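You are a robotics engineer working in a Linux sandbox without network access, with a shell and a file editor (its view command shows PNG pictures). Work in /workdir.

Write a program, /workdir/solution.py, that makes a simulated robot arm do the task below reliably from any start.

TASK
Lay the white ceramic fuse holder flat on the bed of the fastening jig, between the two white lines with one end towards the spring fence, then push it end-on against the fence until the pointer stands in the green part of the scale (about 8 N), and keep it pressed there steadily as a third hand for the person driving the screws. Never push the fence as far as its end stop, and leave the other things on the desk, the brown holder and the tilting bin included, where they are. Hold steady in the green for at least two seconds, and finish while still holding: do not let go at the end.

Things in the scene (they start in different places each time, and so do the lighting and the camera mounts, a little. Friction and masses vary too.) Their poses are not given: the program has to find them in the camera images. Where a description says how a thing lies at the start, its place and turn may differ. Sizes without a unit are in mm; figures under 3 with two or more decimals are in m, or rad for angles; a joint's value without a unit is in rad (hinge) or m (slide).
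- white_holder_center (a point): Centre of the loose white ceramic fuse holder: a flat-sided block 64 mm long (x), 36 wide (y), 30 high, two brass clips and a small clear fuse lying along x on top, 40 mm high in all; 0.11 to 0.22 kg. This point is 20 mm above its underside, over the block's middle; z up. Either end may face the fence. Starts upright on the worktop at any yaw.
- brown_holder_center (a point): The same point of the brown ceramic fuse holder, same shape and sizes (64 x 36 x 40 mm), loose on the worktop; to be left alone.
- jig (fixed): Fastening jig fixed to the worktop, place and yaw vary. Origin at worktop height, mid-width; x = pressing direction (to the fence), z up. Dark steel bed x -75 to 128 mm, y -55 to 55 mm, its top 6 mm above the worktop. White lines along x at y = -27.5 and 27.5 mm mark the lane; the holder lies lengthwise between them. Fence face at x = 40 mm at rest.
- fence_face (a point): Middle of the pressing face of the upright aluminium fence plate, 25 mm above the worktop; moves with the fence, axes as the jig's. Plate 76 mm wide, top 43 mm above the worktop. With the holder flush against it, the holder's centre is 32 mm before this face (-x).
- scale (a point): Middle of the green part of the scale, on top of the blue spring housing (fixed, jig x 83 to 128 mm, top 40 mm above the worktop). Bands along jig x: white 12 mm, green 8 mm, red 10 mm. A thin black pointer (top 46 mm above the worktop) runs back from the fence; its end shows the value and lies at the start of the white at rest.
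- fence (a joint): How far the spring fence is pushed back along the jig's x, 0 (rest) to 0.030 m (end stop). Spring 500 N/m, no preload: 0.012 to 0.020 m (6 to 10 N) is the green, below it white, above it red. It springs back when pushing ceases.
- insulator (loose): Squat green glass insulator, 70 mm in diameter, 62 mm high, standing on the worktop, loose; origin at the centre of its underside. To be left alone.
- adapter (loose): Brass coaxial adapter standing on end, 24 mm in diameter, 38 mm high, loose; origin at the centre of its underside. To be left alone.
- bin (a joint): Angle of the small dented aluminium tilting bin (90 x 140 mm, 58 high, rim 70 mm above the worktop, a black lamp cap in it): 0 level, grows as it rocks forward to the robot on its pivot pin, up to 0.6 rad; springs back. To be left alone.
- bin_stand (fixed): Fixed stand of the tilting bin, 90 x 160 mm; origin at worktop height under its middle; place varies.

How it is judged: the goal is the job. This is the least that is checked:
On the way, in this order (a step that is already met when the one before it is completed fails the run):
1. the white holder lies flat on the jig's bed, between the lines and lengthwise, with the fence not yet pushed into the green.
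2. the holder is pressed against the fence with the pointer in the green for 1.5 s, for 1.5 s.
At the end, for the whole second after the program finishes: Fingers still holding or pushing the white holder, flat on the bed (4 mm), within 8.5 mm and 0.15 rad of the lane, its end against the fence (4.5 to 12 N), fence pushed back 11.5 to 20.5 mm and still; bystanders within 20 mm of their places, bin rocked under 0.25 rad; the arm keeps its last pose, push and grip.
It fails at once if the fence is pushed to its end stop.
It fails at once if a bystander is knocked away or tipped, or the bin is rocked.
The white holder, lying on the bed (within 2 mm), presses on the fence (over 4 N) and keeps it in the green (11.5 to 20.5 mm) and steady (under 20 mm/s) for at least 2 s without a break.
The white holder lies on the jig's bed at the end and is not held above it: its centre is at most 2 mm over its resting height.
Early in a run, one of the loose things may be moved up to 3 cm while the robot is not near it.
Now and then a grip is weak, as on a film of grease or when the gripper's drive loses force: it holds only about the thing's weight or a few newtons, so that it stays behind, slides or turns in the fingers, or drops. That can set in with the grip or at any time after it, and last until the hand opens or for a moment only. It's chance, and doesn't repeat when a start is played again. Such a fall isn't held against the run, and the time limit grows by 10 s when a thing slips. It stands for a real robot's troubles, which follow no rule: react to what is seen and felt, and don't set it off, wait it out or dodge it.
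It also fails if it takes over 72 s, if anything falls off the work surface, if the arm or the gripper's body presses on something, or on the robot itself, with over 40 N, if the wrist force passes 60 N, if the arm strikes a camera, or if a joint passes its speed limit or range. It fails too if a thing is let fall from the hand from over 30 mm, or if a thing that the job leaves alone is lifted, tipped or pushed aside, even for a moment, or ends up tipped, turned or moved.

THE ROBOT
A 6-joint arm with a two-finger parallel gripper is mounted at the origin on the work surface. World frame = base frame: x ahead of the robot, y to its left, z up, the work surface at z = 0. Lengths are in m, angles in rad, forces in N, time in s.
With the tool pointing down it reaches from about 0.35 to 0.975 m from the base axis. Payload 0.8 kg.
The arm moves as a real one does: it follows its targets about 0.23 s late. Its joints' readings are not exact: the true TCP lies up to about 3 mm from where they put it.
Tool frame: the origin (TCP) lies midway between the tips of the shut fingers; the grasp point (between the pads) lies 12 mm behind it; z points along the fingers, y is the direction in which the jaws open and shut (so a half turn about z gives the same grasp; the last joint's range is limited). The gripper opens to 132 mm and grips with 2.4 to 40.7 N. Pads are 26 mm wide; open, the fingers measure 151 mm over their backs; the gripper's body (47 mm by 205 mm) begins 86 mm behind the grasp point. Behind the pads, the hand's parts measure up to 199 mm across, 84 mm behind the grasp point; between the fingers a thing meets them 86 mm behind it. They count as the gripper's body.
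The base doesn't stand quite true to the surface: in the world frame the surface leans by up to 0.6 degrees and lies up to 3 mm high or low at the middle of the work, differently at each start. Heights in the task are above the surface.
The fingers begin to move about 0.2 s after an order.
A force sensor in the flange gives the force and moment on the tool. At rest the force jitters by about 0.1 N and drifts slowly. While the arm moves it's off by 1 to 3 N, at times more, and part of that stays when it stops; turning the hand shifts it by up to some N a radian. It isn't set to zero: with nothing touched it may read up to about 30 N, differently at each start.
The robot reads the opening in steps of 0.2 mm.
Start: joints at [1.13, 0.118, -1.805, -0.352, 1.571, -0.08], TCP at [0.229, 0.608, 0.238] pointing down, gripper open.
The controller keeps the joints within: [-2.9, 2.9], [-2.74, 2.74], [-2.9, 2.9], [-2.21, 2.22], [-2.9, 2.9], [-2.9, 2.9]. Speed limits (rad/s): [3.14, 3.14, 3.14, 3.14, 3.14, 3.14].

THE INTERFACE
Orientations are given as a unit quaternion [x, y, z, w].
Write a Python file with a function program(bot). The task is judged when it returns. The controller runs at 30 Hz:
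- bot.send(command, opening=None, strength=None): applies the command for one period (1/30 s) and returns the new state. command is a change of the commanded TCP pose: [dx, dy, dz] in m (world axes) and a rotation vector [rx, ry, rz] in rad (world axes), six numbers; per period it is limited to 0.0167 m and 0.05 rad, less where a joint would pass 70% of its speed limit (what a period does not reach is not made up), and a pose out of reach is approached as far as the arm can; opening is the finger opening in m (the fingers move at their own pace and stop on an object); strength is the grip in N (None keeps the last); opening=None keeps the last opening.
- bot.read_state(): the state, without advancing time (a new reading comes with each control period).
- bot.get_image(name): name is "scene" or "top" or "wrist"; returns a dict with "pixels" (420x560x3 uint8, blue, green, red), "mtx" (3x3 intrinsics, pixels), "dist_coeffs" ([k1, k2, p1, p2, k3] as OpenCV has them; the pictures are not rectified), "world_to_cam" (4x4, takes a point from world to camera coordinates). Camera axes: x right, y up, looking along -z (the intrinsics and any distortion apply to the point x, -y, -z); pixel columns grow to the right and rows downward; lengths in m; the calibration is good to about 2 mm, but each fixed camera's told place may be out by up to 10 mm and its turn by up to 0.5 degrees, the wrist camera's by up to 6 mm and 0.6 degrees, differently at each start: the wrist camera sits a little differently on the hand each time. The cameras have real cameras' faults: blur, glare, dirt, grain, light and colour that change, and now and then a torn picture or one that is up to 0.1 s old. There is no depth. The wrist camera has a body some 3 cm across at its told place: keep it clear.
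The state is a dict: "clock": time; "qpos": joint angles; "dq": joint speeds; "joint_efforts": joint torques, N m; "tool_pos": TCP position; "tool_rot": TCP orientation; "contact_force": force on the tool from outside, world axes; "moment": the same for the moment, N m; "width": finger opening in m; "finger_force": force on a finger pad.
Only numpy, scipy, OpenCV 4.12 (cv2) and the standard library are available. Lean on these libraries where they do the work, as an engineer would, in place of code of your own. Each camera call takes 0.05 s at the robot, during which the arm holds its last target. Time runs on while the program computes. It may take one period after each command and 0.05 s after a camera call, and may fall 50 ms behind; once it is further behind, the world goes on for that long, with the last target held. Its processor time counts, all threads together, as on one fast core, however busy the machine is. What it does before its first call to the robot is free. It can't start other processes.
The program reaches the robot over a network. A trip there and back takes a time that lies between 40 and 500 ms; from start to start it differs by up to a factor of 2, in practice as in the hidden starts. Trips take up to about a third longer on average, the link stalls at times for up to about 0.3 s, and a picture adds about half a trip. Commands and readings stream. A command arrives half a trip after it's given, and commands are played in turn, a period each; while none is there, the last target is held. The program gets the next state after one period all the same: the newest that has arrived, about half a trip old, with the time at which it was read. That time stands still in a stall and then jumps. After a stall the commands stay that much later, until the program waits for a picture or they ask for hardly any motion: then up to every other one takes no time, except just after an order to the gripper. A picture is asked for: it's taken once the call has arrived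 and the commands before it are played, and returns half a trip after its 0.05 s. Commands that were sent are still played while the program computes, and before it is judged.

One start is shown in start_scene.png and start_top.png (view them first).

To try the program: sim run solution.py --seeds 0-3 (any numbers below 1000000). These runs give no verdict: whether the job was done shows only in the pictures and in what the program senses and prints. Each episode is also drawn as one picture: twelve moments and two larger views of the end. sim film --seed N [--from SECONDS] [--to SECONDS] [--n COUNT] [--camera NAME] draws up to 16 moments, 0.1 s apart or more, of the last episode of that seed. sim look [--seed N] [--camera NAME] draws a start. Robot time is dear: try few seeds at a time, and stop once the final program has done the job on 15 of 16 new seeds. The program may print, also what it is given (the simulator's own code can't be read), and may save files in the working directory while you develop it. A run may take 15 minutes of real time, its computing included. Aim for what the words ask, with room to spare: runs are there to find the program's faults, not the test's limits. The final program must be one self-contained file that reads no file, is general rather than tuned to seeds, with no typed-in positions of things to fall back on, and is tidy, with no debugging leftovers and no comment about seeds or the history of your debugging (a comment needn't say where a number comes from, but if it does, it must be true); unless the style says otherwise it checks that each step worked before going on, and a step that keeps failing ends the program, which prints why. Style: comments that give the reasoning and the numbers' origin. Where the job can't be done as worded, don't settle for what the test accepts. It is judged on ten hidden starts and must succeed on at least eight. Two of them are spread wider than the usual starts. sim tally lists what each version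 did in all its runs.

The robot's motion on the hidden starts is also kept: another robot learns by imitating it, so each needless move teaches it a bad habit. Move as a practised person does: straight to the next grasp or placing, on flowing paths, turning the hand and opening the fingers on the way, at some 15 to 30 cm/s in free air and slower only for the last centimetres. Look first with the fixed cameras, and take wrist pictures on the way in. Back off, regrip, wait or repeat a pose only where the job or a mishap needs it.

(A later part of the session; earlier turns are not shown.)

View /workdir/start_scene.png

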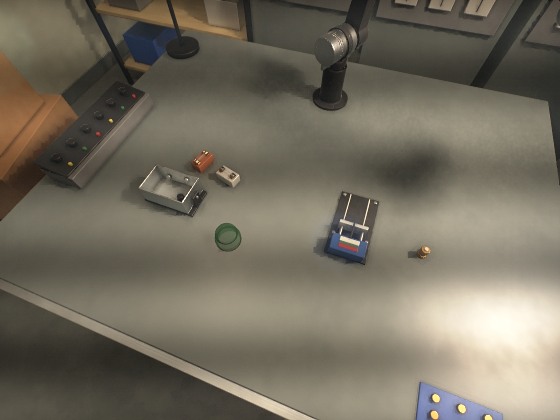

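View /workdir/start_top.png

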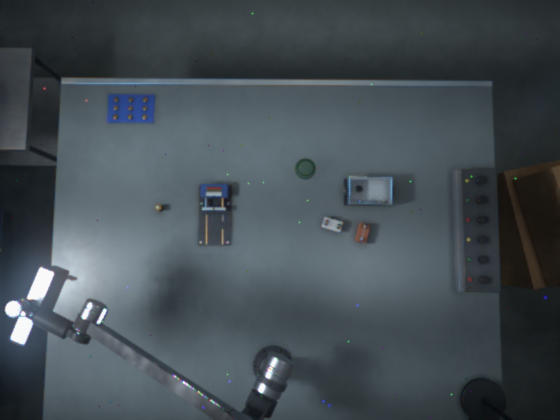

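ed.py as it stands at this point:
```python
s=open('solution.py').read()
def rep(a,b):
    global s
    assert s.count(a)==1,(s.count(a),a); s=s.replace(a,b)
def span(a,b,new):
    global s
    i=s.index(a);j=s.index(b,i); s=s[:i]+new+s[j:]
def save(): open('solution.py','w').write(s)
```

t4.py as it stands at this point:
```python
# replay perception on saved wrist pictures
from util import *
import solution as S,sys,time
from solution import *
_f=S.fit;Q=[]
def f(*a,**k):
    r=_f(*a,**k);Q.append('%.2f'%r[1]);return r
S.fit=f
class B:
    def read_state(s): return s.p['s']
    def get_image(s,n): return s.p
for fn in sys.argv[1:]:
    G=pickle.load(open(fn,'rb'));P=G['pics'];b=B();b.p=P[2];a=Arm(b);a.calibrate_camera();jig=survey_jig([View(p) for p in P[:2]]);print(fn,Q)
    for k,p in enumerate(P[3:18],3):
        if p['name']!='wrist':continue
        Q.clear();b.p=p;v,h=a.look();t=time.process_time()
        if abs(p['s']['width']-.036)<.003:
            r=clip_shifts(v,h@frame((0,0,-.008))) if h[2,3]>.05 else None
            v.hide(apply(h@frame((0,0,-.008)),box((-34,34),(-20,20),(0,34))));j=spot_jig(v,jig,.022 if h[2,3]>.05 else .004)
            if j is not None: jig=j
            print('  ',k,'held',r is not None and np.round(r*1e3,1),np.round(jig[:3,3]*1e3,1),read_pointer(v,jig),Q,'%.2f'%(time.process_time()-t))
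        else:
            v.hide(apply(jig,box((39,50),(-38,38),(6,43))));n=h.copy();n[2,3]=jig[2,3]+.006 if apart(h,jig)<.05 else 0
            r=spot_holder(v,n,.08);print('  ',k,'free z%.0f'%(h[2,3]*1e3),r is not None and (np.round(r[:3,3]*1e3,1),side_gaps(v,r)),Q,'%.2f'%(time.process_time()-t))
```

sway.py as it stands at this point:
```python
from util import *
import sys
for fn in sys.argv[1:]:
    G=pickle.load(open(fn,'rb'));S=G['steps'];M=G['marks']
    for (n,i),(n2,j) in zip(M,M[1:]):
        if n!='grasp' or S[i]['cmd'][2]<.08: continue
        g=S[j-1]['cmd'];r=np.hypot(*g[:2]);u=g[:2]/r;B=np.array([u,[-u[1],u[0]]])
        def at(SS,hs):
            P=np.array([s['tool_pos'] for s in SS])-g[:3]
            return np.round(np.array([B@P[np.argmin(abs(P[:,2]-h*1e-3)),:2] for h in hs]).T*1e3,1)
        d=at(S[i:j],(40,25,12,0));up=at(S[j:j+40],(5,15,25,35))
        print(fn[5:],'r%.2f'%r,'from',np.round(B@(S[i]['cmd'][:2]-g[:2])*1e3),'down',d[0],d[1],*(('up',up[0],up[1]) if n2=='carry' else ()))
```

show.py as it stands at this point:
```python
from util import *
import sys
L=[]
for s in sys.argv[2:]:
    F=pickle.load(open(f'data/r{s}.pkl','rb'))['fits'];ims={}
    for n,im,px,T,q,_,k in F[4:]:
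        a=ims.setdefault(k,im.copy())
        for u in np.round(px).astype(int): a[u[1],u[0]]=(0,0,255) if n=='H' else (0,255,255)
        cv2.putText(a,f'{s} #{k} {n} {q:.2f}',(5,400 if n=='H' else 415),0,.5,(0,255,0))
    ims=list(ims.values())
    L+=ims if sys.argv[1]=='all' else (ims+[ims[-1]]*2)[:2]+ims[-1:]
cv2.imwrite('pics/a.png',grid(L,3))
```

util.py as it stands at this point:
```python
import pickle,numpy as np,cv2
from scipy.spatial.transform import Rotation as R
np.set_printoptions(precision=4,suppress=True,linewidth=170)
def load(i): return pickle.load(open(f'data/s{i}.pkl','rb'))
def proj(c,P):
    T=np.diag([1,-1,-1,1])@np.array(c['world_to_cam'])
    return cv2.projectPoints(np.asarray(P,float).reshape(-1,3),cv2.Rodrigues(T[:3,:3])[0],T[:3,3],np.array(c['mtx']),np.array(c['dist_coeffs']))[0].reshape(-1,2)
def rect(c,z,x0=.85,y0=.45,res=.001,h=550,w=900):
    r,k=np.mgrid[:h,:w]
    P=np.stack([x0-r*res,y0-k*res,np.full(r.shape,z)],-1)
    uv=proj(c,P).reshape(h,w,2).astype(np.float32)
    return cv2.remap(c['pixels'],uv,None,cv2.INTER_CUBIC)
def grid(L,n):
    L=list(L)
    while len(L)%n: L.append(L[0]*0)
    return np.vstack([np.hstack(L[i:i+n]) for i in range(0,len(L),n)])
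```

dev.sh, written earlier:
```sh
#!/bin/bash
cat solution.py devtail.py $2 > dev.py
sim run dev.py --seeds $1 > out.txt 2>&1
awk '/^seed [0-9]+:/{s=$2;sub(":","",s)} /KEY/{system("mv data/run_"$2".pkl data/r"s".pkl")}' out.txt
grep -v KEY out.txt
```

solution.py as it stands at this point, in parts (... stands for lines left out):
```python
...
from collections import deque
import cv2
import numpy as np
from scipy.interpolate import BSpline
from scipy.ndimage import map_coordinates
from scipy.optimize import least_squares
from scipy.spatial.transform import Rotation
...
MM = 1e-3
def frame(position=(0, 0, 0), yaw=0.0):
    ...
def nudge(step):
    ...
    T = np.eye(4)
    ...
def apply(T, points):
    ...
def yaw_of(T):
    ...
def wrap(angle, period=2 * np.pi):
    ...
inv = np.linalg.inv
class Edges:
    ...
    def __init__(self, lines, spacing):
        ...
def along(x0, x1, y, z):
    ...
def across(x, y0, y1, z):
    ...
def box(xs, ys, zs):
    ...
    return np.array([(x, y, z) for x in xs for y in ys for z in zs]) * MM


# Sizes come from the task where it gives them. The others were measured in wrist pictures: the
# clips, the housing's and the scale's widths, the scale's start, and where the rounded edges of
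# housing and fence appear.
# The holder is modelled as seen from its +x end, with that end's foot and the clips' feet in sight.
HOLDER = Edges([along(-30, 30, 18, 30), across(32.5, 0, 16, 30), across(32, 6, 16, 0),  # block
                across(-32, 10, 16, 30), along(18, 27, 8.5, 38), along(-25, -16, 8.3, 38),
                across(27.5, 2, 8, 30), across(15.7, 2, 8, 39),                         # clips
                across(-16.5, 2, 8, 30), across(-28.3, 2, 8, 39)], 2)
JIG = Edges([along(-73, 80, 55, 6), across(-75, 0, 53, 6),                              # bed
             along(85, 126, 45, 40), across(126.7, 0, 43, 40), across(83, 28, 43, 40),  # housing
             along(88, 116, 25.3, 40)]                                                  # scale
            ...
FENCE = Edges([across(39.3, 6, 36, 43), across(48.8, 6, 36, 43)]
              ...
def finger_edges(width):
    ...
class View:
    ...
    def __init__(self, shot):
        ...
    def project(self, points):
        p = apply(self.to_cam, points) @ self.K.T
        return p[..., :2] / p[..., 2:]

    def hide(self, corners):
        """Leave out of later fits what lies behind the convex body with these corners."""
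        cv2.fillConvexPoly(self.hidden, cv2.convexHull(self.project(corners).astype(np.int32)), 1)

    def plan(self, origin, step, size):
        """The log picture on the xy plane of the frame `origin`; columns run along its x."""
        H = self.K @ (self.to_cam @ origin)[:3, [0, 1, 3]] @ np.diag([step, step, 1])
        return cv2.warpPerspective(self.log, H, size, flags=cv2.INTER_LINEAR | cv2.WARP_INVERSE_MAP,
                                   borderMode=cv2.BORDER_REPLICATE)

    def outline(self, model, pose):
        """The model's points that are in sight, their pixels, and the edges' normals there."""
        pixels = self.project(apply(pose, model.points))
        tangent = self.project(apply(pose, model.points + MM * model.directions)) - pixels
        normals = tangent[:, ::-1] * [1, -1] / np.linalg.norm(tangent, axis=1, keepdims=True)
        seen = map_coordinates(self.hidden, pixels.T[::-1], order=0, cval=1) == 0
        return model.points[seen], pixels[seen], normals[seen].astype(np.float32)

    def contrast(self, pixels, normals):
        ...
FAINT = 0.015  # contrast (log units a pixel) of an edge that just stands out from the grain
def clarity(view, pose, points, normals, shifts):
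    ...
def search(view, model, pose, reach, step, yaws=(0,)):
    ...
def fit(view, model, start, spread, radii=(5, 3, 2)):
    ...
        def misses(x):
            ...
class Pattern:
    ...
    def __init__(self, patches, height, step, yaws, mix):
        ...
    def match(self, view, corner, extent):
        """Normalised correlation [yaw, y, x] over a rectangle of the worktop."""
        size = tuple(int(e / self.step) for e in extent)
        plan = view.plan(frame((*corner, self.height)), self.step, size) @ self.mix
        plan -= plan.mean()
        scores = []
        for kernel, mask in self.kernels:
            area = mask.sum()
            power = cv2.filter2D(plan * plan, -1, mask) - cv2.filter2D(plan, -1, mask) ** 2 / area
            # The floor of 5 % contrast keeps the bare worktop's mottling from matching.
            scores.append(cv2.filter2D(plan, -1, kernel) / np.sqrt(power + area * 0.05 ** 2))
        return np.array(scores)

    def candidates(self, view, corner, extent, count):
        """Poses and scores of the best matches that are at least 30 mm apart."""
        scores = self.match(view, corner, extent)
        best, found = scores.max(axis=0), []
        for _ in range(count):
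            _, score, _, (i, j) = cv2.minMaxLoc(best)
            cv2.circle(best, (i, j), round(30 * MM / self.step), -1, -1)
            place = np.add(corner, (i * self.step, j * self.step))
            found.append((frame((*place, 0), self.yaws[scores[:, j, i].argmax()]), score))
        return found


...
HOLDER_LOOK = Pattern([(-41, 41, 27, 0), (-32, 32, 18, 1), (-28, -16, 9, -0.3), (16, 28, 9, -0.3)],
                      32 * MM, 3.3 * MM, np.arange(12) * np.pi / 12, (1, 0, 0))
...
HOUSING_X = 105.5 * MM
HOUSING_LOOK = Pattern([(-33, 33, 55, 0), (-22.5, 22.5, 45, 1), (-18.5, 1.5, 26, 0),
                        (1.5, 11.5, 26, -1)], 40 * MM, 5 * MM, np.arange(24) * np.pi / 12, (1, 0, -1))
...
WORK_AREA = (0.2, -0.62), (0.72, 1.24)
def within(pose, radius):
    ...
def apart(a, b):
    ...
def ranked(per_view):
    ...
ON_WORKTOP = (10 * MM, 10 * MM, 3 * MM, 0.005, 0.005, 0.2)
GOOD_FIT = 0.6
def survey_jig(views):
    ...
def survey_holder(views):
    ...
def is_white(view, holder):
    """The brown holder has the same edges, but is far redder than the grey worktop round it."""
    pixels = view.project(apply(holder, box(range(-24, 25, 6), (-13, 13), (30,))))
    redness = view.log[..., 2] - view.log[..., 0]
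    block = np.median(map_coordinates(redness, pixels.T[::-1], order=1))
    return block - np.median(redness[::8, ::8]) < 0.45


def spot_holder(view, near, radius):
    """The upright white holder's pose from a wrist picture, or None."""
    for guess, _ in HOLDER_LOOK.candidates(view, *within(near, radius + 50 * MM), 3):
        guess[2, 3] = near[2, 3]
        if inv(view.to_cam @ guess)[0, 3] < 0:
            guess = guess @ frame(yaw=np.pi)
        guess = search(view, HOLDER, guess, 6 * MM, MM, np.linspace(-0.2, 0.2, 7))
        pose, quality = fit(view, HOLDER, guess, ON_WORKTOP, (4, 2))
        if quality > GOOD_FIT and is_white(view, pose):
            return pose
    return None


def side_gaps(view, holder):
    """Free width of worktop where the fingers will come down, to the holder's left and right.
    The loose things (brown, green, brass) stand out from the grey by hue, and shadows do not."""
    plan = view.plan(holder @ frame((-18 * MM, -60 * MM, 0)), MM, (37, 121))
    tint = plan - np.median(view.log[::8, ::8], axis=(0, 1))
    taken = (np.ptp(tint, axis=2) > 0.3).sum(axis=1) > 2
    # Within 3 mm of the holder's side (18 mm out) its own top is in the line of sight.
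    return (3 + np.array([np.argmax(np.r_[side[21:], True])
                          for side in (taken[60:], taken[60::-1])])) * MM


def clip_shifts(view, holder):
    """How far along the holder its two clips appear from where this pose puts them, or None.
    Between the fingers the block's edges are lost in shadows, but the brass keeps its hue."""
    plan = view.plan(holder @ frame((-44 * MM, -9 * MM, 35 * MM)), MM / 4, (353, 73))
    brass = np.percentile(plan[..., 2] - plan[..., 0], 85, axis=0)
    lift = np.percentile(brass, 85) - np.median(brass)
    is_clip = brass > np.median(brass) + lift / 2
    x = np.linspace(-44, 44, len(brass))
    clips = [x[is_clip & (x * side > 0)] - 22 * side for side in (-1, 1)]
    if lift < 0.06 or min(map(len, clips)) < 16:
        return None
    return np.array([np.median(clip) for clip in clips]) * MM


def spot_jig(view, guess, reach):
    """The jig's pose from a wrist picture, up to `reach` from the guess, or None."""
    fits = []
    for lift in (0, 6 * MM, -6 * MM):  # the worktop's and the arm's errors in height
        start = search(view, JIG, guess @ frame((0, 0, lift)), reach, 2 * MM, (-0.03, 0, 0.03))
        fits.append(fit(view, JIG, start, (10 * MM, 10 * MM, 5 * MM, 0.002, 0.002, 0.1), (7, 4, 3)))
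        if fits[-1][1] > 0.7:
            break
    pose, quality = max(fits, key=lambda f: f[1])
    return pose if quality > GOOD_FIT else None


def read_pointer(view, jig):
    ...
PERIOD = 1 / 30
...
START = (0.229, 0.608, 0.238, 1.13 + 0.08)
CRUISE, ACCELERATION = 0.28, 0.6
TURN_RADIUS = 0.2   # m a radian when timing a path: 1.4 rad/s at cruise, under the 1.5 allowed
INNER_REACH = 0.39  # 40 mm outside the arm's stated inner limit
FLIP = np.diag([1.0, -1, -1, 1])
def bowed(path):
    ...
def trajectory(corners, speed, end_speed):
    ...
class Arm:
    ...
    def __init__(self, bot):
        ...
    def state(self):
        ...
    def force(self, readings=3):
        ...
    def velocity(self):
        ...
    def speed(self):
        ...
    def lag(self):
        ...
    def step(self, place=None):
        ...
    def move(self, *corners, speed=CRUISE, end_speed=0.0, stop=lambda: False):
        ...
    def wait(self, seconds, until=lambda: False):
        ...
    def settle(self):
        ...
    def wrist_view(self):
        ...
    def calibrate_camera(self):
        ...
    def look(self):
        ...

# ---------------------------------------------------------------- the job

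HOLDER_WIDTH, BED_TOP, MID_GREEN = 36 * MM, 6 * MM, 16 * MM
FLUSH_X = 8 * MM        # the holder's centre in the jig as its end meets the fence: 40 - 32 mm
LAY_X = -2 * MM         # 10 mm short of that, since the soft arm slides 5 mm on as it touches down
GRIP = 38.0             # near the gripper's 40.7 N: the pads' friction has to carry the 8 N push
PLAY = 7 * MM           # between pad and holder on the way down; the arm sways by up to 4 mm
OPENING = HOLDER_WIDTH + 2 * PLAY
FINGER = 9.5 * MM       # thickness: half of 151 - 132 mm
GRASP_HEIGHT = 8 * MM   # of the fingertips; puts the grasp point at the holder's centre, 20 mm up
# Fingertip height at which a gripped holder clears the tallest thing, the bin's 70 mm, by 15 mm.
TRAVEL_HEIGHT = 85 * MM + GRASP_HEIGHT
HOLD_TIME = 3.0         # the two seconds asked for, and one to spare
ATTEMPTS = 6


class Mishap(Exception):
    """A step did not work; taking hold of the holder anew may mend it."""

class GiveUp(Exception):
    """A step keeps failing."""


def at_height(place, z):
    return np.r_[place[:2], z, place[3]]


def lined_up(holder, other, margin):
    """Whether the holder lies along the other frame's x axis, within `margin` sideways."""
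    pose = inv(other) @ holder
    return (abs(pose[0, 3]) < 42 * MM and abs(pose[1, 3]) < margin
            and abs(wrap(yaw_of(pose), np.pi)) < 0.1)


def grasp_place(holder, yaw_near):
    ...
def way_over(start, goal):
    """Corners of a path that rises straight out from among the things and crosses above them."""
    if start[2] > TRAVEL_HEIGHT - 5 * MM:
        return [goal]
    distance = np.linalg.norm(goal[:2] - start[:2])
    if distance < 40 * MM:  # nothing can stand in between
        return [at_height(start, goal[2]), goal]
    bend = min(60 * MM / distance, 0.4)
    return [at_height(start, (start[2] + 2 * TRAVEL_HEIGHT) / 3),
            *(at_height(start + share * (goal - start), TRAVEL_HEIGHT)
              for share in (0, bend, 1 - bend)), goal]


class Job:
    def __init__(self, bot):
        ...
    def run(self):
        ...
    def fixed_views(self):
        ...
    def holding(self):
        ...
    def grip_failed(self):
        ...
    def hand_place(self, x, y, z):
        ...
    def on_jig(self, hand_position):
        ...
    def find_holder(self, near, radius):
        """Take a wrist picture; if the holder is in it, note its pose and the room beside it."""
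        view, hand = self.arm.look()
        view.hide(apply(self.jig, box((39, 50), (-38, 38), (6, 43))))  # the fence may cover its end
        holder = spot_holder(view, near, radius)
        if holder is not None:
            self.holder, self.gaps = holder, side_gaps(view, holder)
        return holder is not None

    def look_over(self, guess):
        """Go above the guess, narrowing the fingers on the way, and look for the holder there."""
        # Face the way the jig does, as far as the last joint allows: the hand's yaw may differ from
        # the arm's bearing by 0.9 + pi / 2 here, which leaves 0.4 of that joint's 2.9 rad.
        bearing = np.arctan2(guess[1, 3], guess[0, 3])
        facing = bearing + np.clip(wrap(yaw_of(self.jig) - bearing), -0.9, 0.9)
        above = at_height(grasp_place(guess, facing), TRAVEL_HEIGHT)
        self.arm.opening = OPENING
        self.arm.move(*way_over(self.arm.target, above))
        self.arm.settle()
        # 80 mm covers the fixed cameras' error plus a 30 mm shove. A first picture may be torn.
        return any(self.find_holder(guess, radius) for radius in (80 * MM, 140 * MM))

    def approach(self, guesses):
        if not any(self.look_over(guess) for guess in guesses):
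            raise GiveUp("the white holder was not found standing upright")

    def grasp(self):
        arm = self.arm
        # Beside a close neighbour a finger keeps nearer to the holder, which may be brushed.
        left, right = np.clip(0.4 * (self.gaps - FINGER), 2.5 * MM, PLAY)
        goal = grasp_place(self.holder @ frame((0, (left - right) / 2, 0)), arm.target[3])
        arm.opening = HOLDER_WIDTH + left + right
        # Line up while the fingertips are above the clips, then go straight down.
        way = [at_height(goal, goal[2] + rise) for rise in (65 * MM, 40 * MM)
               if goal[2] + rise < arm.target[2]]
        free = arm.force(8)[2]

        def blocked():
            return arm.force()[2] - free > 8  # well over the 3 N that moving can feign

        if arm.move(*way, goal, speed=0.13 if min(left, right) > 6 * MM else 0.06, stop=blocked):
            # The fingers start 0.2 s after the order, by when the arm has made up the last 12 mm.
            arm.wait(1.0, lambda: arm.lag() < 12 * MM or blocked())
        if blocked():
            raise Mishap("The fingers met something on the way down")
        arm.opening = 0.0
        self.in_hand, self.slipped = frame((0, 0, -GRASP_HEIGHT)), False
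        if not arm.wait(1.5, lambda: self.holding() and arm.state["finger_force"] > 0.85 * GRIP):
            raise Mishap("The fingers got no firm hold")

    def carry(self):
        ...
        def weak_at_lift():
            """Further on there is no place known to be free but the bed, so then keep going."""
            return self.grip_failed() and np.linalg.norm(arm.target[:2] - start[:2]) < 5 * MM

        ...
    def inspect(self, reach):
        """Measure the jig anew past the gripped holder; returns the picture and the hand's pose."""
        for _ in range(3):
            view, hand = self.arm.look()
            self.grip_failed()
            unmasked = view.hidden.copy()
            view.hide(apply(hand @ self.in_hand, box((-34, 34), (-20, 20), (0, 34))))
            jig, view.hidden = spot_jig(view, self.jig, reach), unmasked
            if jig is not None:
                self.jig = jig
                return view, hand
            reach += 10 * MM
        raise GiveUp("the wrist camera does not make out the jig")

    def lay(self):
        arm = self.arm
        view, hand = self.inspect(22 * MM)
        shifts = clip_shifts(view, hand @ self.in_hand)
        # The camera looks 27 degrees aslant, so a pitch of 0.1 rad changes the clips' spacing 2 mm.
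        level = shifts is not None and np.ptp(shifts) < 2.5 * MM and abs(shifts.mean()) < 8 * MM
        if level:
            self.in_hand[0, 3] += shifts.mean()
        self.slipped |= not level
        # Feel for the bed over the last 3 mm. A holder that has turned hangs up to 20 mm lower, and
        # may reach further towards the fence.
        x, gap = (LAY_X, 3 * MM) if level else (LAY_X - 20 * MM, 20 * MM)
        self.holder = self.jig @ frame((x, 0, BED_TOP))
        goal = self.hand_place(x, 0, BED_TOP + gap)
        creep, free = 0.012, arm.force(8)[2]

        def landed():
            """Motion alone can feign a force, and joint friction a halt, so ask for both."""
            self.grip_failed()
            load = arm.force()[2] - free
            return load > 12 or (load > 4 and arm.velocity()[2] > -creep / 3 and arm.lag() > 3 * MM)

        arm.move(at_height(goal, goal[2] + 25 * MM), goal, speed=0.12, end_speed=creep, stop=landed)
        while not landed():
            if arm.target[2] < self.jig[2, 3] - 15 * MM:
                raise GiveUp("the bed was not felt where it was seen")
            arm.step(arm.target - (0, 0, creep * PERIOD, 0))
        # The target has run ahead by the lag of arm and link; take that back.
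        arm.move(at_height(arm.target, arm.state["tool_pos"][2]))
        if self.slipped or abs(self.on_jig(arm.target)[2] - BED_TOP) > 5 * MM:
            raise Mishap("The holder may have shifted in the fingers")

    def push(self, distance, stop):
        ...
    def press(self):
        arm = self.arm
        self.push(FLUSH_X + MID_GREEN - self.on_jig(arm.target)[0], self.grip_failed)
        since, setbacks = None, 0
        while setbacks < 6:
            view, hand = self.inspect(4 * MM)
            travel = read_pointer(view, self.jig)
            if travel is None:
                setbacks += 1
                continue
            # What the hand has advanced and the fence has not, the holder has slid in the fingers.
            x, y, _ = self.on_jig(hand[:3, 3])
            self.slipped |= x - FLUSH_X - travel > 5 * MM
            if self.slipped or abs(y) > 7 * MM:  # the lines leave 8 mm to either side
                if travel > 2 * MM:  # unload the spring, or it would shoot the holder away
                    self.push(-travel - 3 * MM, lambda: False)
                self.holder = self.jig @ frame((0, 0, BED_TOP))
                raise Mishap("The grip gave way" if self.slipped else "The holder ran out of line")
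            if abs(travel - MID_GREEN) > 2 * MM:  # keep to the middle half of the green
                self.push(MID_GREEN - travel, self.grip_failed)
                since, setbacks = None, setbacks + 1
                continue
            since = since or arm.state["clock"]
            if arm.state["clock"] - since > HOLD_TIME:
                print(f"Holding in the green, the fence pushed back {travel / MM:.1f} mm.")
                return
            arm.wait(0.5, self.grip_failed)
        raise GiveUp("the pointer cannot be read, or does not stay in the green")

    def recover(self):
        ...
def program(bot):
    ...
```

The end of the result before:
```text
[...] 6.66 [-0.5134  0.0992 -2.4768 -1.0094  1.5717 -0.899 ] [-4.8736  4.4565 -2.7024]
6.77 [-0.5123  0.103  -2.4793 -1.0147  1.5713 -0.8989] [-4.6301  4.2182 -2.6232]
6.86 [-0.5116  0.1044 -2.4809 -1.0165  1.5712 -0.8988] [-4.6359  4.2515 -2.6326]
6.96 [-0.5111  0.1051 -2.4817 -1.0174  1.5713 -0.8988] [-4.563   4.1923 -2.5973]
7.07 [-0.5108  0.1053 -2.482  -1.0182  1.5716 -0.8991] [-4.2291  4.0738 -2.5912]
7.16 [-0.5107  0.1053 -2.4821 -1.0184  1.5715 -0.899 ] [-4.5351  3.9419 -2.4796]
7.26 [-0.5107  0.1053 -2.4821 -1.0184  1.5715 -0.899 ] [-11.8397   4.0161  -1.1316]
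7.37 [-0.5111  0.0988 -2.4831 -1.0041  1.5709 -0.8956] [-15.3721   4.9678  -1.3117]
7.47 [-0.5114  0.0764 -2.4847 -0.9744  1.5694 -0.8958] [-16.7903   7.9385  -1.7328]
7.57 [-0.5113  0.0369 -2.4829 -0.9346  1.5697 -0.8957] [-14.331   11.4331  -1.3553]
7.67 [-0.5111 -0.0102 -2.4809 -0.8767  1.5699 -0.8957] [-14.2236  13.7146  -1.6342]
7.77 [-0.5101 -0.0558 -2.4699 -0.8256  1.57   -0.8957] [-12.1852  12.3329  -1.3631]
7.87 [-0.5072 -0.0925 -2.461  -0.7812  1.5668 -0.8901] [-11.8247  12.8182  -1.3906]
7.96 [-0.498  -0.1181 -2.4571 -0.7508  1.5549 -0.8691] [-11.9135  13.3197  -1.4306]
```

```bash
cd /workdir; grep -c SWAY solution.py; python3 - <<'E'
from ed import *
rep("along(-30, 30, 18, 30), across(32.5","along(-30, 30, 17.8, 30), across(32.4")
span("    is_clip = brass >","def spot_jig",'''    is_clip = brass > np.median(brass) + lift / 3
    x = np.linspace(-44, 44, len(brass))
    # Where the clips of a squarely gripped holder appear, seen aslant; measured in wrist pictures.
    clips = x[is_clip & (x < 0)] + 23, x[is_clip & (x > 0)] - 19.5
    if lift < 0.06 or min(map(len, clips)) < 16:
        return None
    return np.array([np.median(clip) for clip in clips]) * MM


''')
rep("np.ptp(shifts) < 2.5 * MM","np.ptp(shifts) < 3 * MM")
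rep("the arm sways by up to 4 mm","the arm strays by up to 4 mm")
rep("HOLD_TIME = 3.0 ","GIVE = 2.5 * MM         # the least that the soft arm was seen to yield under the 8 N push\nHOLD_TIME = 3.0 ")
rep("self.push(FLUSH_X + MID_GREEN - self","self.push(FLUSH_X + MID_GREEN + GIVE - self")
rep("self.push(MID_GREEN - travel, self.grip_failed)","self.push((MID_GREEN - travel) * (1 + GIVE / MID_GREEN), self.grip_failed)")
rep('''def lined_up(''','''def sway(place):
    """Friction holds the elbow back, so that by the arm's readings the hand runs some 5 mm too far
    from the base going down, and as much too near going up. Paths aim off by this offset."""
    return np.r_[4.5 * MM * place[:2] / np.linalg.norm(place[:2]), 0, 0]


def lined_up(''')
span("    distance = np.linalg.norm(goal[:2] - start[:2])","class Job",'''    distance = np.linalg.norm(goal[:2] - start[:2])
    lifted = start + sway(start) + (0, 0, 10 * MM, 0)
    if distance < 40 * MM:  # nothing can stand in between
        return [lifted, at_height(lifted, goal[2]), goal]
    bend = min(60 * MM / distance, 0.4)
    return [lifted, at_height(lifted, (lifted[2] + TRAVEL_HEIGHT) / 2),
            *(at_height(lifted + share * (goal - lifted), TRAVEL_HEIGHT)
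              for share in (0, bend, 1 - bend)), goal]


''')
rep("start[2] > TRAVEL_HEIGHT - 5 * MM","start[2] > TRAVEL_HEIGHT - 12 * MM")
rep('''way = [at_height(goal, goal[2] + rise) for rise in (65 * MM, 40 * MM)
               if goal[2] + rise < arm.target[2]]''','''way = [at_height(goal - sway(goal), goal[2] + rise) for rise in (65 * MM, 40 * MM, 8 * MM)
               if goal[2] + rise + 5 * MM < arm.target[2]]''')
rep("start[:2]) < 5 * MM","start[:2]) < 10 * MM")
save()
E
python3 t4.py data/v1/r?.pkl | grep -E "held \[|free z1?[0-9] "; ./dev.sh 5-10; python3 sway.py data/r{5,6,7,8,9,10}.pkl;  python3 show.py 3 5 6 7 8 9 10
```

View /workdir/pics/a.png

```text
0
   4 held [2.  0.5] [551.3  73.5   5.2] -0.00025 ['0.90'] 0.02
   5 held [2.4 0.5] [551.1  73.6   5.4] -0.00025 ['0.91'] 0.02
   6 held [2.3 0.5] [551.   73.4   5.4] -0.00025 ['0.91'] 0.02
   4 held [1.  0.6] [526.9  88.4   2. ] 0.0 ['0.85'] 0.02
   4 held [-1.9 -2. ] [505.3 216.1   3.9] -0.00025 ['0.81'] 0.02
   5 held [-1.9 -1.9] [505.  215.6   3.6] -0.00025 ['0.73'] 0.02
   6 free z15 False ['0.57', '0.12', '0.03'] 0.05
   14 free z15 False ['0.53', '0.26', '0.02'] 0.05
   17 free z14 (array([505.6, 215.7,  15.2]), array([0.043, 0.043])) ['0.66'] 0.03
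   5 held [ 0.1 -0.4] [411.3 199.2  -0.4] -0.00025 ['0.87'] 0.02
   6 held [ 0.1 -0.5] [411.4 199.1  -0. ] -0.00025 ['0.87'] 0.02
   7 free z4 (array([418.7, 202.5,   7.3]), array([0.043, 0.043])) ['0.66'] 0.03
   10 free z9 (array([419.6, 205.2,   6.7]), array([0.043, 0.043])) ['0.88'] 0.03
   4 held [-0.2 -0.1] [561.7  76.2   4.4] -0.0005 ['0.99'] 0.02
   7 free z19 (array([567.3,  74.8,   9.8]), array([0.043, 0.043])) ['0.71'] 0.03
   9 free z14 (array([569.9,  78.8,  12.1]), array([0.043, 0.043])) ['0.78'] 0.03
   4 held [1.  1.2] [559.8 179.4   3.1] -0.0005 ['0.86'] 0.02
   9 free z16 (array([565.2, 177.6,   8.9]), array([0.043, 0.043])) ['0.78'] 0.03
   11 free z17 (array([567.8, 177.9,   8.7]), array([0.043, 0.043])) ['0.79'] 0.03
   14 free z14 (array([557.9, 178.9,   9.4]), array([0.043, 0.043])) ['0.75'] 0.03
seed 5: ran (12.72 s, 1.05 s of it while the program computed)
  peaks (forces smoothed over 0.04 s; joint_speed as a share of its limit): {'wrist_N': 1.4, 'joint_speed': 0.46}
  printed:
    1.3 approach 
      fit H [ 622.7 -333.9    0.7] yaw -2.899 q 0.47
      fit H [ 475.3 -229.     2.6] yaw -1.358 q 0.36
      fit H [ 622.6 -333.9    0.5] yaw -2.848 q 0.38
      fit H [ 602.5 -278.2   -2.3] yaw -2.911 q 0.49
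      fit H [ 602.2 -272.7    1.2] yaw -2.937 q 0.33
      fit H [ 629.1 -341.3    4.1] yaw -2.999 q 0.31
      fit H [ 671.7 -251.5    0.7] yaw -2.775 q 0.37
      fit H [ 630.1 -341.     0.4] yaw 0.225 q 0.36
      fit H [ 638.5 -376.1   -1.3] yaw 0.242 q 0.43
      fit H [ 630.7 -341.3    1.3] yaw 0.224 q 0.40
      fit H [ 644.3 -374.8   -0.9] yaw 0.229 q 0.41
      fit H [ 543.8 -293.7   -0.2] yaw -0.481 q 0.43
    Stopped: the white holder was not found standing upright.
    J0.81 J0.93 F0.89 F0.89 H0.47 H0.07 H0.36 H0.10 H0.38 H0.49 H0.30 H0.30
seed 6: ran (19.03 s, 0.67 s of it while the program computed)
  peaks (forces smoothed over 0.04 s; joint_speed as a share of its limit): {'wrist_N': 15.91, 'joint_speed': 0.19}
  printed:
      fit J [532.4 141.2   5. ] yaw -0.121 q 0.63
    1.5 approach 
    5.9 grasp [43. 43.]
    7.6 carry 
    10.1 lay 
      inhand [0.5 0.6]
    12.2 press [-2.  -0.   6.9]
    14.4 pointer 15.0 onjig [22.9  4.3  6.1] ff 38
    Holding in the green, the fence pushed back 14.8 mm.
    J0.80 J0.63 F0.86 F0.86 H0.76 J0.93 J0.88 J0.86 J0.89 J0.85 J0.91
seed 7: ran (21.46 s, 0.58 s of it while the program computed)
  peaks (forces smoothed over 0.04 s; joint_speed as a share of its limit): {'wrist_N': 16.94, 'joint_speed': 0.38}
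  printed:
    1.0 approach 
    6.3 grasp [43. 43.]
    7.9 carry 
    11.8 lay 
      inhand [0.6 0.6]
    13.6 press [-2.  -0.   6.1]
    15.7 pointer 10.8 onjig [18.5  2.   5.9] ff 38
    16.7 pointer 15.0 onjig [22.7  2.1  5.8] ff 38
    Holding in the green, the fence pushed back 15.0 mm.
    J0.79 J0.88 F1.00 F1.00 H0.79 J0.98 J0.90 J0.84 J0.84 J0.85 J0.85 J0.85
seed 8: ran (20.08 s, 0.65 s of it while the program computed)
  peaks (forces smoothed over 0.04 s; joint_speed as a share of its limit): {'wrist_N': 19.75, 'joint_speed': 0.34}
  printed:
    1.2 approach 
    6.0 grasp [43. 43.]
    7.7 carry 
    10.7 lay 
      inhand [0.2 0.2]
    12.8 press [-2.   0.   6.3]
    15.1 pointer 15.5 onjig [23.4  1.7  6. ] ff 38
    Holding in the green, the fence pushed back 15.5 mm.
    J0.84 J0.88 F1.00 F1.00 H0.83 J0.91 J0.92 J0.89 J0.89 J0.91 J0.91 J0.90
seed 9: ran (18.37 s, 0.55 s of it while the program computed)
  peaks (forces smoothed over 0.04 s; joint_speed as a share of its limit): {'wrist_N': 19.91, 'joint_speed': 0.48}
  printed:
      fit F [-3.5 -1.6  4.6] yaw 0.006 q 0.69
    1.1 approach 
    4.9 grasp [43. 43.]
    6.5 carry 
    9.2 lay 
      inhand [1.2 1.4]
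    11.3 press [-2.   0.   3.6]
    13.4 pointer 16.0 onjig [23.4 -3.2  4.3] ff 38
    Holding in the green, the fence pushed back 16.0 mm.
    J0.84 J0.92 F0.98 F0.69 H0.87 J0.84 J0.92 J0.90 J0.90 J0.89 J0.92 J0.90
seed 10: ran (19.07 s, 0.57 s of it while the program computed)
  peaks (forces smoothed over 0.04 s; joint_speed as a share of its limit): {'wrist_N': 17.13, 'joint_speed': 0.2}
  printed:
    1.2 approach 
    5.7 grasp [43. 43.]
    7.5 carry 
    9.8 lay 
      inhand [1. 0.]
    11.9 press [-2.   0.   4.6]
    14.0 pointer 14.2 onjig [22.8  1.3  4.9] ff 38
    Holding in the green, the fence pushed back 14.2 mm.
    J0.83 J0.92 F1.00 F1.00 H0.75 J0.92 J0.88 J0.84 J0.88 J0.90 J0.89 J0.89
seed 5 drawn, picture: /workdir/pics/film_34_5.png
seed 6 drawn, picture: /workdir/pics/film_34_6.png
seed 7 drawn, picture: /workdir/pics/film_34_7.png
seed 8 drawn, picture: /workdir/pics/film_34_8.png
seed 9 drawn, picture: /workdir/pics/film_34_9.png
seed 10 drawn, picture: /workdir/pics/film_34_10.png
6 run
r6.pkl r0.50 from [-20.  -6.] down [0.6 4.2 4.7 0.9] [-0.9 -1.  -0.7 -0.2] up [-7.1 -3.4 -2.3 -1.5] [0.4 0.5 0.4 0.4]
r7.pkl r0.61 from [ 7. 17.] down [-1.4 -2.3 -2.1 -0.7] [0.6 0.4 0.4 0.5] up [-4.5 -2.4  1.5  2.3] [ 0.1  0.5  0.  -0.2]
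r8.pkl r0.49 from [-6. -8.] down [2.6 3.3 4.3 0.8] [-2.6 -2.3 -2.1 -0.1] up [-6.9 -5.1 -2.6 -1.9] [2.  1.8 1.4 1.5]
r9.pkl r0.47 from [-12.  -4.] down [2.8 3.8 4.7 0.9] [-1.8 -1.7 -1.4 -0.3] up [-7.  -5.8 -3.1 -2.3] [2.4 2.3 1.6 1.4]
r10.pkl r0.47 from [-16.  23.] down [3.2 3.4 4.2 0.9] [-3.1 -4.2 -3.8 -0.5] up [-7.1 -5.9 -4.  -2.5] [0.6 1.2 1.2 1.1]
```

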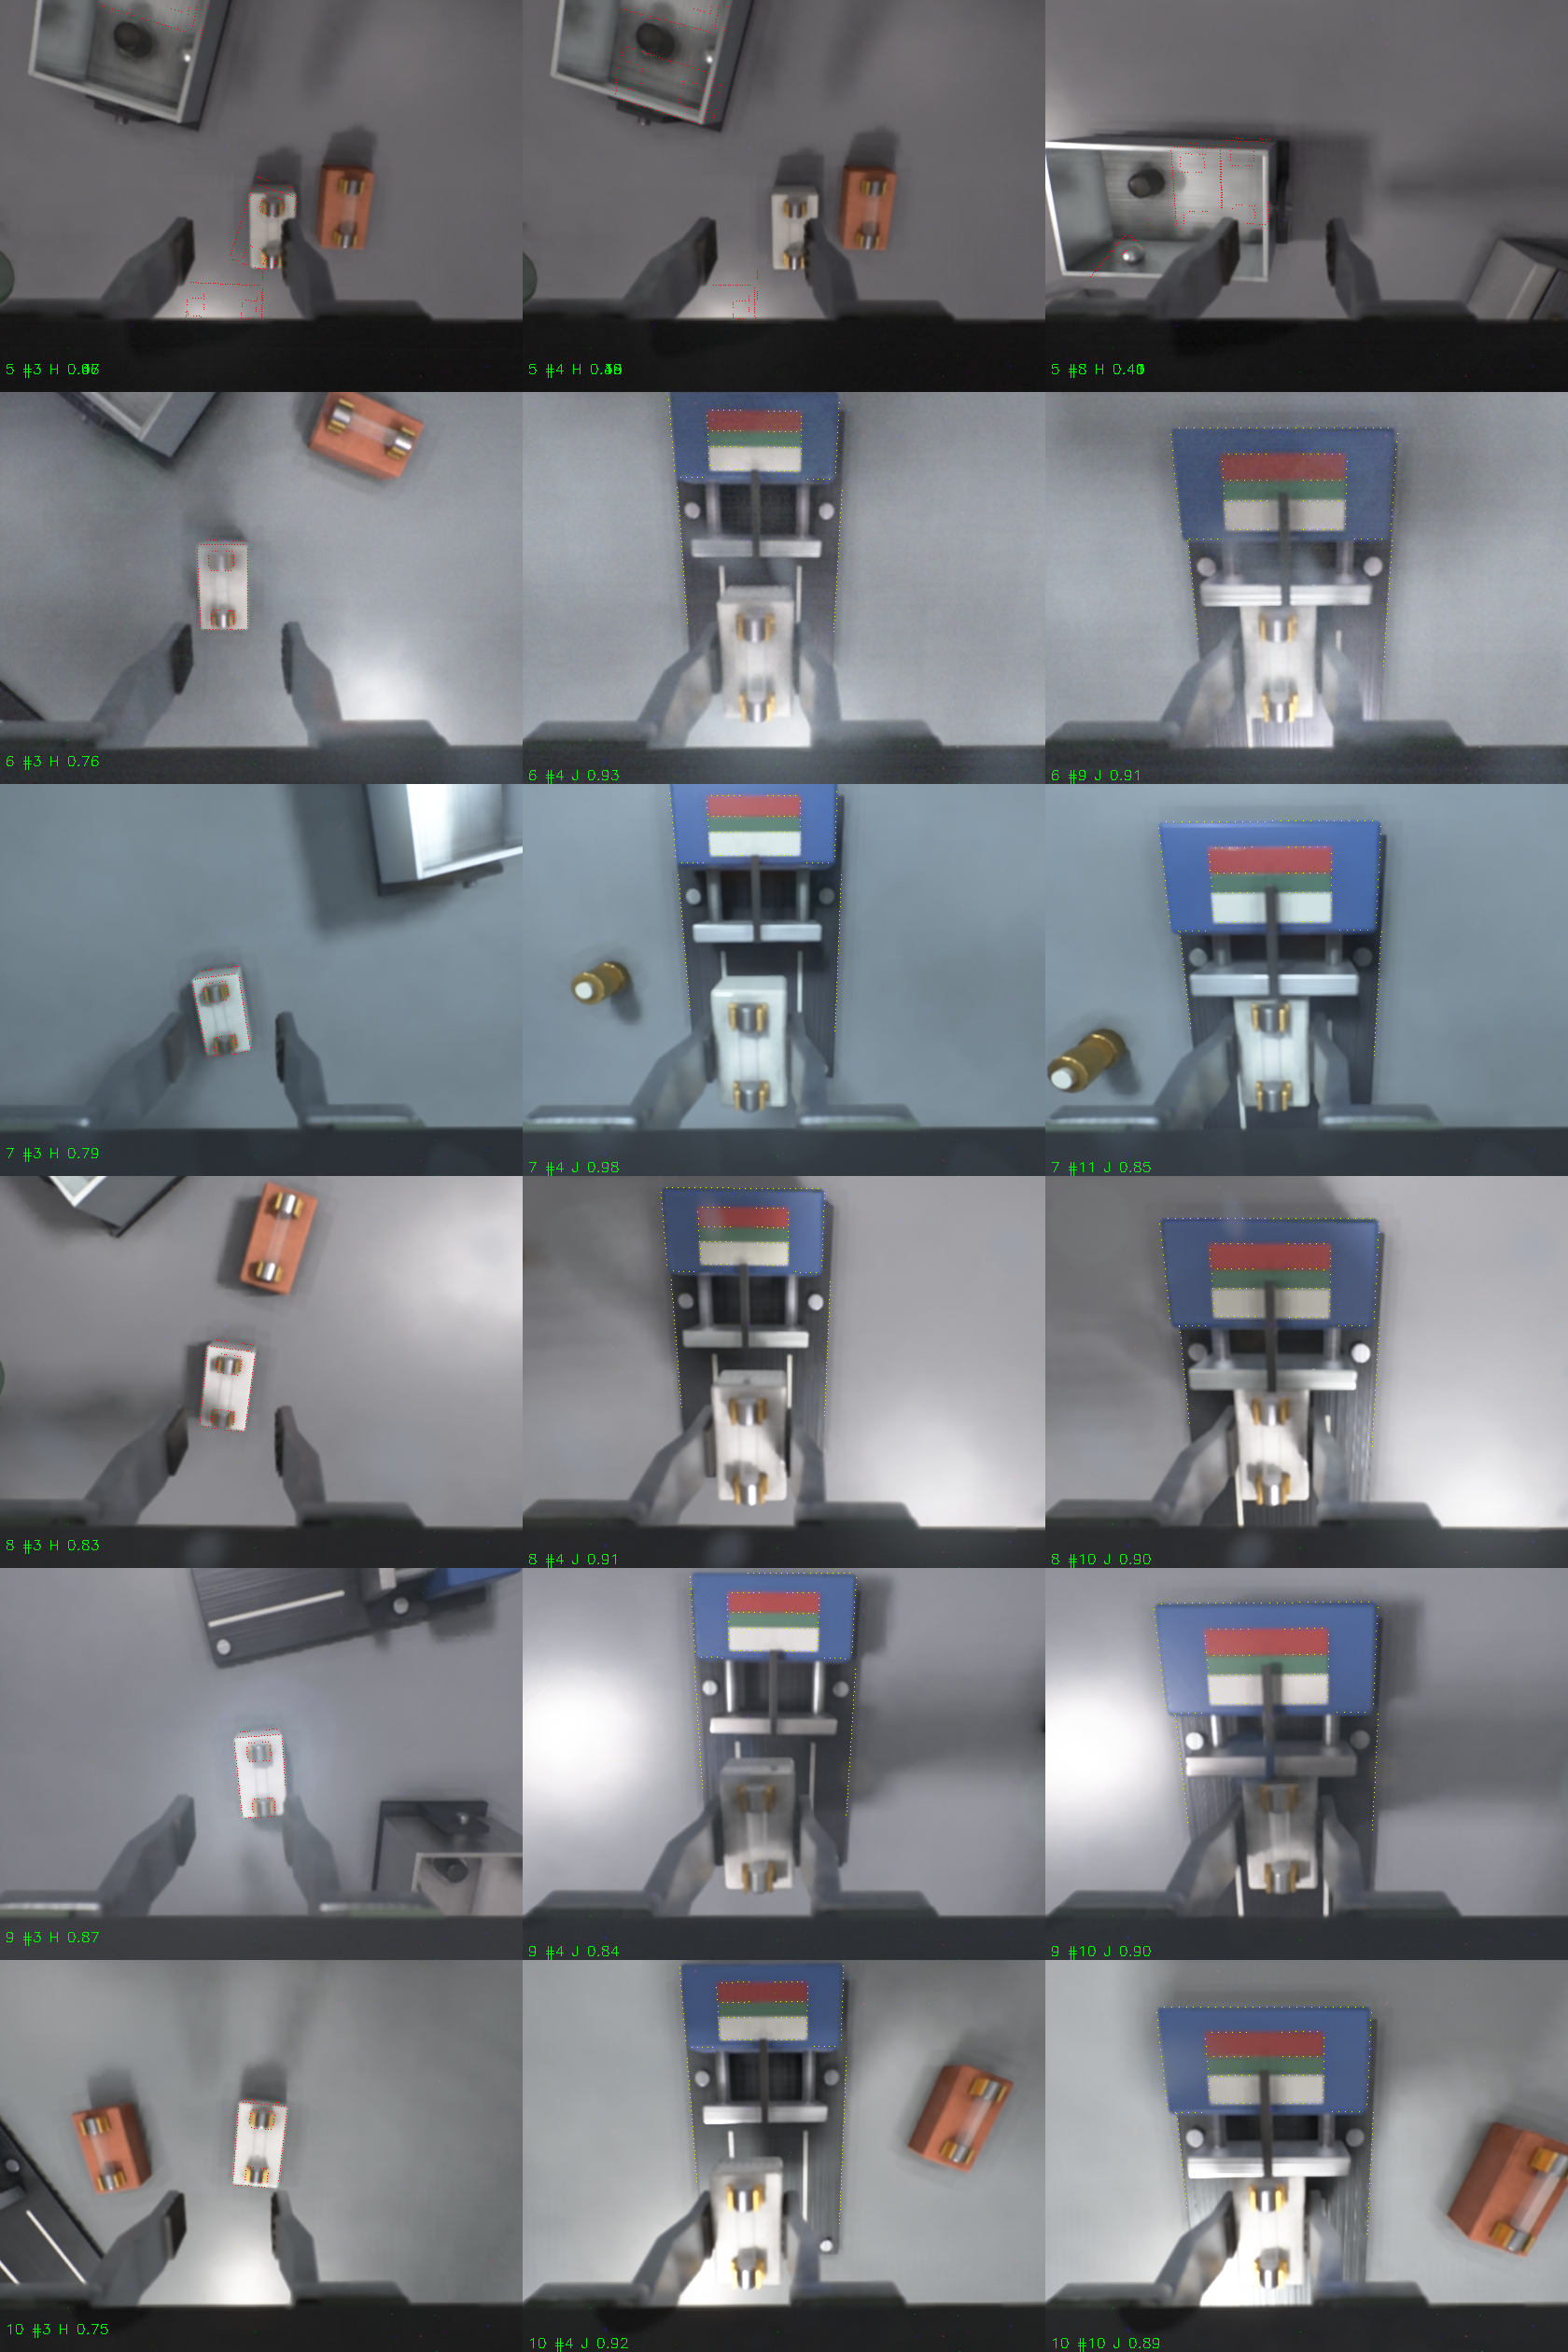

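```bash
cd /workdir; mkdir -p data/v2; cp data/r{2,3,4,5,6,7,8,9,10}.pkl data/v2; python3 - <<'E'
from ed import *
span("    def plan(self","    def outline",'''    def plan(self, image, origin, step, size):
        """One of this view's images on the xy plane of the frame `origin`; columns run along x."""
        H = self.K @ (self.to_cam @ origin)[:3, [0, 1, 3]] @ np.diag([step, step, 1])
        return cv2.warpPerspective(image, H, size, flags=cv2.INTER_LINEAR | cv2.WARP_INVERSE_MAP,
                                   borderMode=cv2.BORDER_REPLICATE)

''')
rep("view.plan(holder @ frame((-18","view.plan(view.log, holder @ frame((-18")
rep("view.plan(holder @ frame((-44","view.plan(view.log, holder @ frame((-44")
span('''        """Normalised correlation''',"    def candidates",'''        """Normalised correlation [yaw, y, x] over what is in sight of a rectangle of the worktop.
        The pattern keeps its full norm, so a match that is mostly hidden scores low."""
        grid = frame((*corner, self.height)), self.step, tuple(int(e / self.step) for e in extent)
        seen = 1 - view.plan(view.hidden, *grid).astype(np.float32)
        plan = view.plan(view.log, *grid) @ self.mix
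        plan = (plan - plan.mean()) * seen
        scores = []
        for kernel, mask in self.kernels:
            area = cv2.filter2D(seen, -1, mask) + 0.1
            mean = cv2.filter2D(plan, -1, mask) / area
            power = cv2.filter2D(plan * plan, -1, mask) - area * mean ** 2
            common = cv2.filter2D(plan, -1, kernel) - mean * cv2.filter2D(seen, -1, kernel)
            # The floor of 5 % contrast keeps the bare worktop's mottling from matching.
            scores.append(common / np.sqrt(power + mask.sum() * 0.05 ** 2))
        return np.array(scores)

''')
span("def spot_holder","def side_gaps",'''def spot_holder(view, near, radius):
    """The upright white holder's pose from a wrist picture, or None. Should glare leave the worktop
    as bright as the holder, the pattern fails, and the edges alone are sought round the guess."""
    matches = HOLDER_LOOK.candidates(view, *within(near, radius + 50 * MM), 4)
    for guess, reach in [(pose, 7 * MM) for pose, _ in matches] + [(near, 45 * MM)]:
        guess = frame((*guess[:2, 3], near[2, 3]), yaw_of(guess))
        if inv(view.to_cam @ guess)[0, 3] < 0:  # turn the model's +x end to the camera
            guess = guess @ frame(yaw=np.pi)
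        guess = search(view, HOLDER, guess, reach, 1.4 * MM, np.linspace(-0.28, 0.28, 9))
        pose, quality = fit(view, HOLDER, guess, ON_WORKTOP, (4, 2))
        if quality > GOOD_FIT and is_white(view, pose):
            return pose
    return None


''')
span("        self.arm.opening = OPENING\n        self.arm.move(*way_over","    def approach",'''        back = np.r_[-np.cos(above[3]), -np.sin(above[3]), 0, 0]
        self.arm.opening = OPENING
        # Stopping 15 mm short keeps the fingers out of the picture of it, and 80 mm covers the fixed
        # cameras' error plus a 30 mm shove. After a miss, stand further back and search wider.
        for short, radius in ((15 * MM, 80 * MM), (70 * MM, 150 * MM)):
            self.arm.move(*way_over(self.arm.target, above + short * back))
            self.arm.settle()
            if any(self.find_holder(guess, radius) for _ in range(2)):  # a picture may be torn
                return True
        return False

''')
rep("GIVE = 2.5 * MM         # the least that the soft arm was seen to yield under the 8 N push","GIVE = 3.5 * MM         # what the soft arm typically yields under the 8 N push, as measured")
rep("        view, hand = self.arm.look()\n        view.hide(apply(self.jig","        view, _ = self.arm.look()\n        view.hide(apply(self.jig")
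save()
E
python3 t4.py data/v1/r?.pkl data/v2/*.pkl | grep -E "free"; cat > t6.py <<'E'
from util import *
from solution import *
import time
for i in range(16):
    d=load(i);t=time.process_time();V=[View(d[n]) for n in('top','scene')];j=survey_jig(V);h=survey_holder(V)
    print(i,j[:2,3],'%.2f'%yaw_of(j),[p[:2,3] for p in h],'%.2f'%(time.process_time()-t))
E
python3 t6.py
```

```text
   3 free z96 (array([ 467.1, -367.5,    1.7]), array([0.043, 0.043])) ['0.75'] 0.05
   3 free z96 (array([ 627. , -316.9,    1. ]), array([0.043, 0.043])) ['0.81'] 0.05
   3 free z96 (array([ 419.1, -175. ,   -1.9]), array([0.043, 0.043])) ['0.81'] 0.05
   6 free z15 (array([502.6, 219.2,   7. ]), array([0.043, 0.043])) ['0.57', '0.03', '0.10', '0.44', '0.67'] 0.33
   7 free z97 (array([503.7, 219. ,   6.6]), array([0.043, 0.043])) ['0.87'] 0.05
   8 free z97 (array([504.1, 219. ,   7.2]), array([0.043, 0.043])) ['0.89'] 0.05
   11 free z95 (array([503.6, 219.9,   7.8]), array([0.043, 0.043])) ['0.89'] 0.05
   14 free z15 (array([511.7, 215.7,   9.6]), array([0.043, 0.043])) ['0.71'] 0.05
   15 free z97 (array([512.3, 214.8,  10.1]), array([0.043, 0.043])) ['0.85'] 0.05
   17 free z14 (array([505.5, 215.7,  15.2]), array([0.043, 0.043])) ['0.64'] 0.05
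   3 free z96 (array([ 573.7, -343.2,   -1.2]), array([0.043, 0.043])) ['0.79'] 0.05
   4 free z97 (array([ 567.3, -339.6,   -3. ]), array([0.043, 0.043])) ['0.83'] 0.05
   7 free z4 (array([418.6, 202.5,   7.1]), array([0.043, 0.043])) ['0.69'] 0.05
   8 free z96 (array([417.7, 202.3,   4.4]), array([0.043, 0.043])) ['0.83'] 0.05
   10 free z9 (array([419.7, 205.1,   6.8]), array([0.043, 0.043])) ['0.87'] 0.05
   11 free z98 (array([421.8, 206.4,  12.5]), array([0.043, 0.043])) ['0.81'] 0.05
   12 free z97 (array([420.5, 205.6,  10.4]), array([0.043, 0.043])) ['0.86'] 0.05
   15 free z96 (array([421.2, 206.2,  10. ]), array([0.043, 0.043])) ['0.86'] 0.05
   16 free z96 (array([421. , 206. ,  10.2]), array([0.043, 0.043])) ['0.85'] 0.05
   17 free z97 False ['0.23', '0.27', '0.23', '0.18', '0.00'] 0.28
   3 free z96 (array([ 463.3, -286.6,    3.8]), array([0.043, 0.043])) ['0.81'] 0.05
   7 free z19 (array([567.3,  74.8,   9.8]), array([0.043, 0.043])) ['0.68'] 0.05
   9 free z14 (array([569.9,  78.8,  11.9]), array([0.043, 0.043])) ['0.80'] 0.05
   10 free z97 (array([570.6,  78.2,  14.2]), array([0.043, 0.043])) ['0.67'] 0.05
   11 free z96 (array([570.4,  78.6,  12.6]), array([0.043, 0.043])) ['0.72'] 0.05
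   14 free z96 (array([569.3,  78.5,   8.2]), array([0.043, 0.043])) ['0.76'] 0.05
   15 free z96 (array([568.9,  78.4,   8.5]), array([0.043, 0.043])) ['0.79'] 0.05
   16 free z96 False ['0.40', '0.13', '0.51', '0.30', '0.00'] 0.25
   17 free z96 False ['0.27', '0.36', '0.46', '0.12', '0.00'] 0.27
   3 free z96 (array([ 466.9, -228.6,   -2.4]), array([0.043, 0.022])) ['0.80'] 0.05
   9 free z16 (array([565.7, 177.5,   8.4]), array([0.043, 0.043])) ['0.85'] 0.05
   11 free z17 (array([563.2, 178.8,   8.1]), array([0.043, 0.043])) ['0.77'] 0.05
   14 free z14 (array([559.7, 178.6,   9.4]), array([0.043, 0.043])) ['0.81'] 0.05
   3 free z93 (array([ 431.3, -194.2,    1.2]), array([0.043, 0.043])) ['0.76'] 0.05
   3 free z93 (array([ 418.4, -175.3,   -3.3]), array([0.043, 0.043])) ['0.86'] 0.06
   3 free z93 (array([ 573.6, -343.2,   -1.9]), array([0.043, 0.043])) ['0.77'] 0.05
   3 free z93 (array([ 462.6, -286.8,    2.9]), array([0.043, 0.043])) ['0.78'] 0.06
   3 free z93 (array([ 466.5, -228.3,   -3.4]), array([0.043, 0.022])) ['0.76'] 0.05
   4 free z93 (array([ 465.9, -228.8,   -3.7]), array([0.043, 0.023])) ['0.75'] 0.05
   5 free z93 False ['0.19', '0.10', '0.44', '0.28', '0.56'] 0.28
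   6 free z93 False ['0.20', '0.04', '0.39', '0.29', '0.47'] 0.30
   7 free z93 False ['0.43', '0.36', '0.15', '0.43', '0.40'] 0.29
   8 free z93 False ['0.42', '0.40', '0.14', '0.39', '0.42'] 0.29
   3 free z93 (array([ 478.8, -131.4,    3.6]), array([0.043, 0.043])) ['0.77'] 0.05
   3 free z93 (array([ 492.1, -355.7,   -0.3]), array([0.043, 0.043])) ['0.80'] 0.05
   3 free z93 (array([ 440.4, -206.1,    1.1]), array([0.043, 0.043])) ['0.80'] 0.05
   3 free z93 (array([470. , -61.5,  -0.3]), array([0.043, 0.043])) ['0.87'] 0.05
0 [0.5503 0.0753] -0.40 [array([ 0.464, -0.351]), array([ 0.6422, -0.3494]), array([ 0.6488, -0.3972])] 0.98
1 [0.5245 0.0975] 0.37 [array([ 0.6043, -0.2916]), array([ 0.7131, -0.1943]), array([0.8105, 0.4855])] 0.94
2 [0.5089 0.2215] -0.33 [array([ 0.4112, -0.1762]), array([ 0.7181, -0.3246]), array([ 0.7148, -0.2768])] 1.00
3 [0.4128 0.1947] 0.07 [array([ 0.5564, -0.3346]), array([ 0.6703, -0.2801]), array([0.4508, 0.1852])] 0.96
4 [0.5524 0.0778] -0.34 [array([ 0.436 , -0.2768]), array([ 0.497, -0.62 ]), array([ 0.6059, -0.62  ])] 0.95
5 [0.5581 0.1782] -0.17 [array([ 0.4953, -0.2389]), array([ 0.6257, -0.351 ]), array([ 0.6356, -0.4121])] 0.98
6 [0.5278 0.1358] -0.10 [array([ 0.4574, -0.1316]), array([ 0.6389, -0.252 ]), array([ 0.6405, -0.3048])] 0.88
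7 [0.4674 0.2355] -0.22 [array([ 0.5086, -0.3461]), array([ 0.6637, -0.2372]), array([ 0.629, -0.62 ])] 0.93
8 [0.4379 0.1649] 0.23 [array([ 0.431 , -0.2108]), array([ 0.5943, -0.3609]), array([0.827 , 0.4624])] 0.94
9 [0.4992 0.0958] 0.22 [array([ 0.4574, -0.064 ]), array([ 0.6274, -0.186 ]), array([0.5861, 0.0994])] 0.92
10 [0.5107 0.0357] -0.29 [array([ 0.426 , -0.1663]), array([ 0.6554, -0.4253]), array([ 0.6637, -0.3609])] 0.95
11 [0.5944 0.1264] -0.38 [array([ 0.4343, -0.1497]), array([ 0.6224, -0.4335]), array([0.8237, 0.4195])] 0.96
12 [0.4351 0.2617] -0.28 [array([ 0.5548, -0.1943]), array([ 0.7115, -0.2636]), array([ 0.6835, -0.3147])] 0.92
13 [0.5776 0.081 ] -0.19 [array([ 0.5333, -0.2009]), array([ 0.6802, -0.4055]), array([ 0.6884, -0.3527])] 0.96
14 [0.5027 0.1732] 0.29 [array([ 0.5812, -0.0441]), array([ 0.2825, -0.62  ]), array([ 0.6323, -0.2372])] 0.94
15 [0.4872 0.1502] -0.38 [array([ 0.4162, -0.0871]), array([0.8254, 0.469 ]), array([0.8204, 0.5251])] 0.95
```

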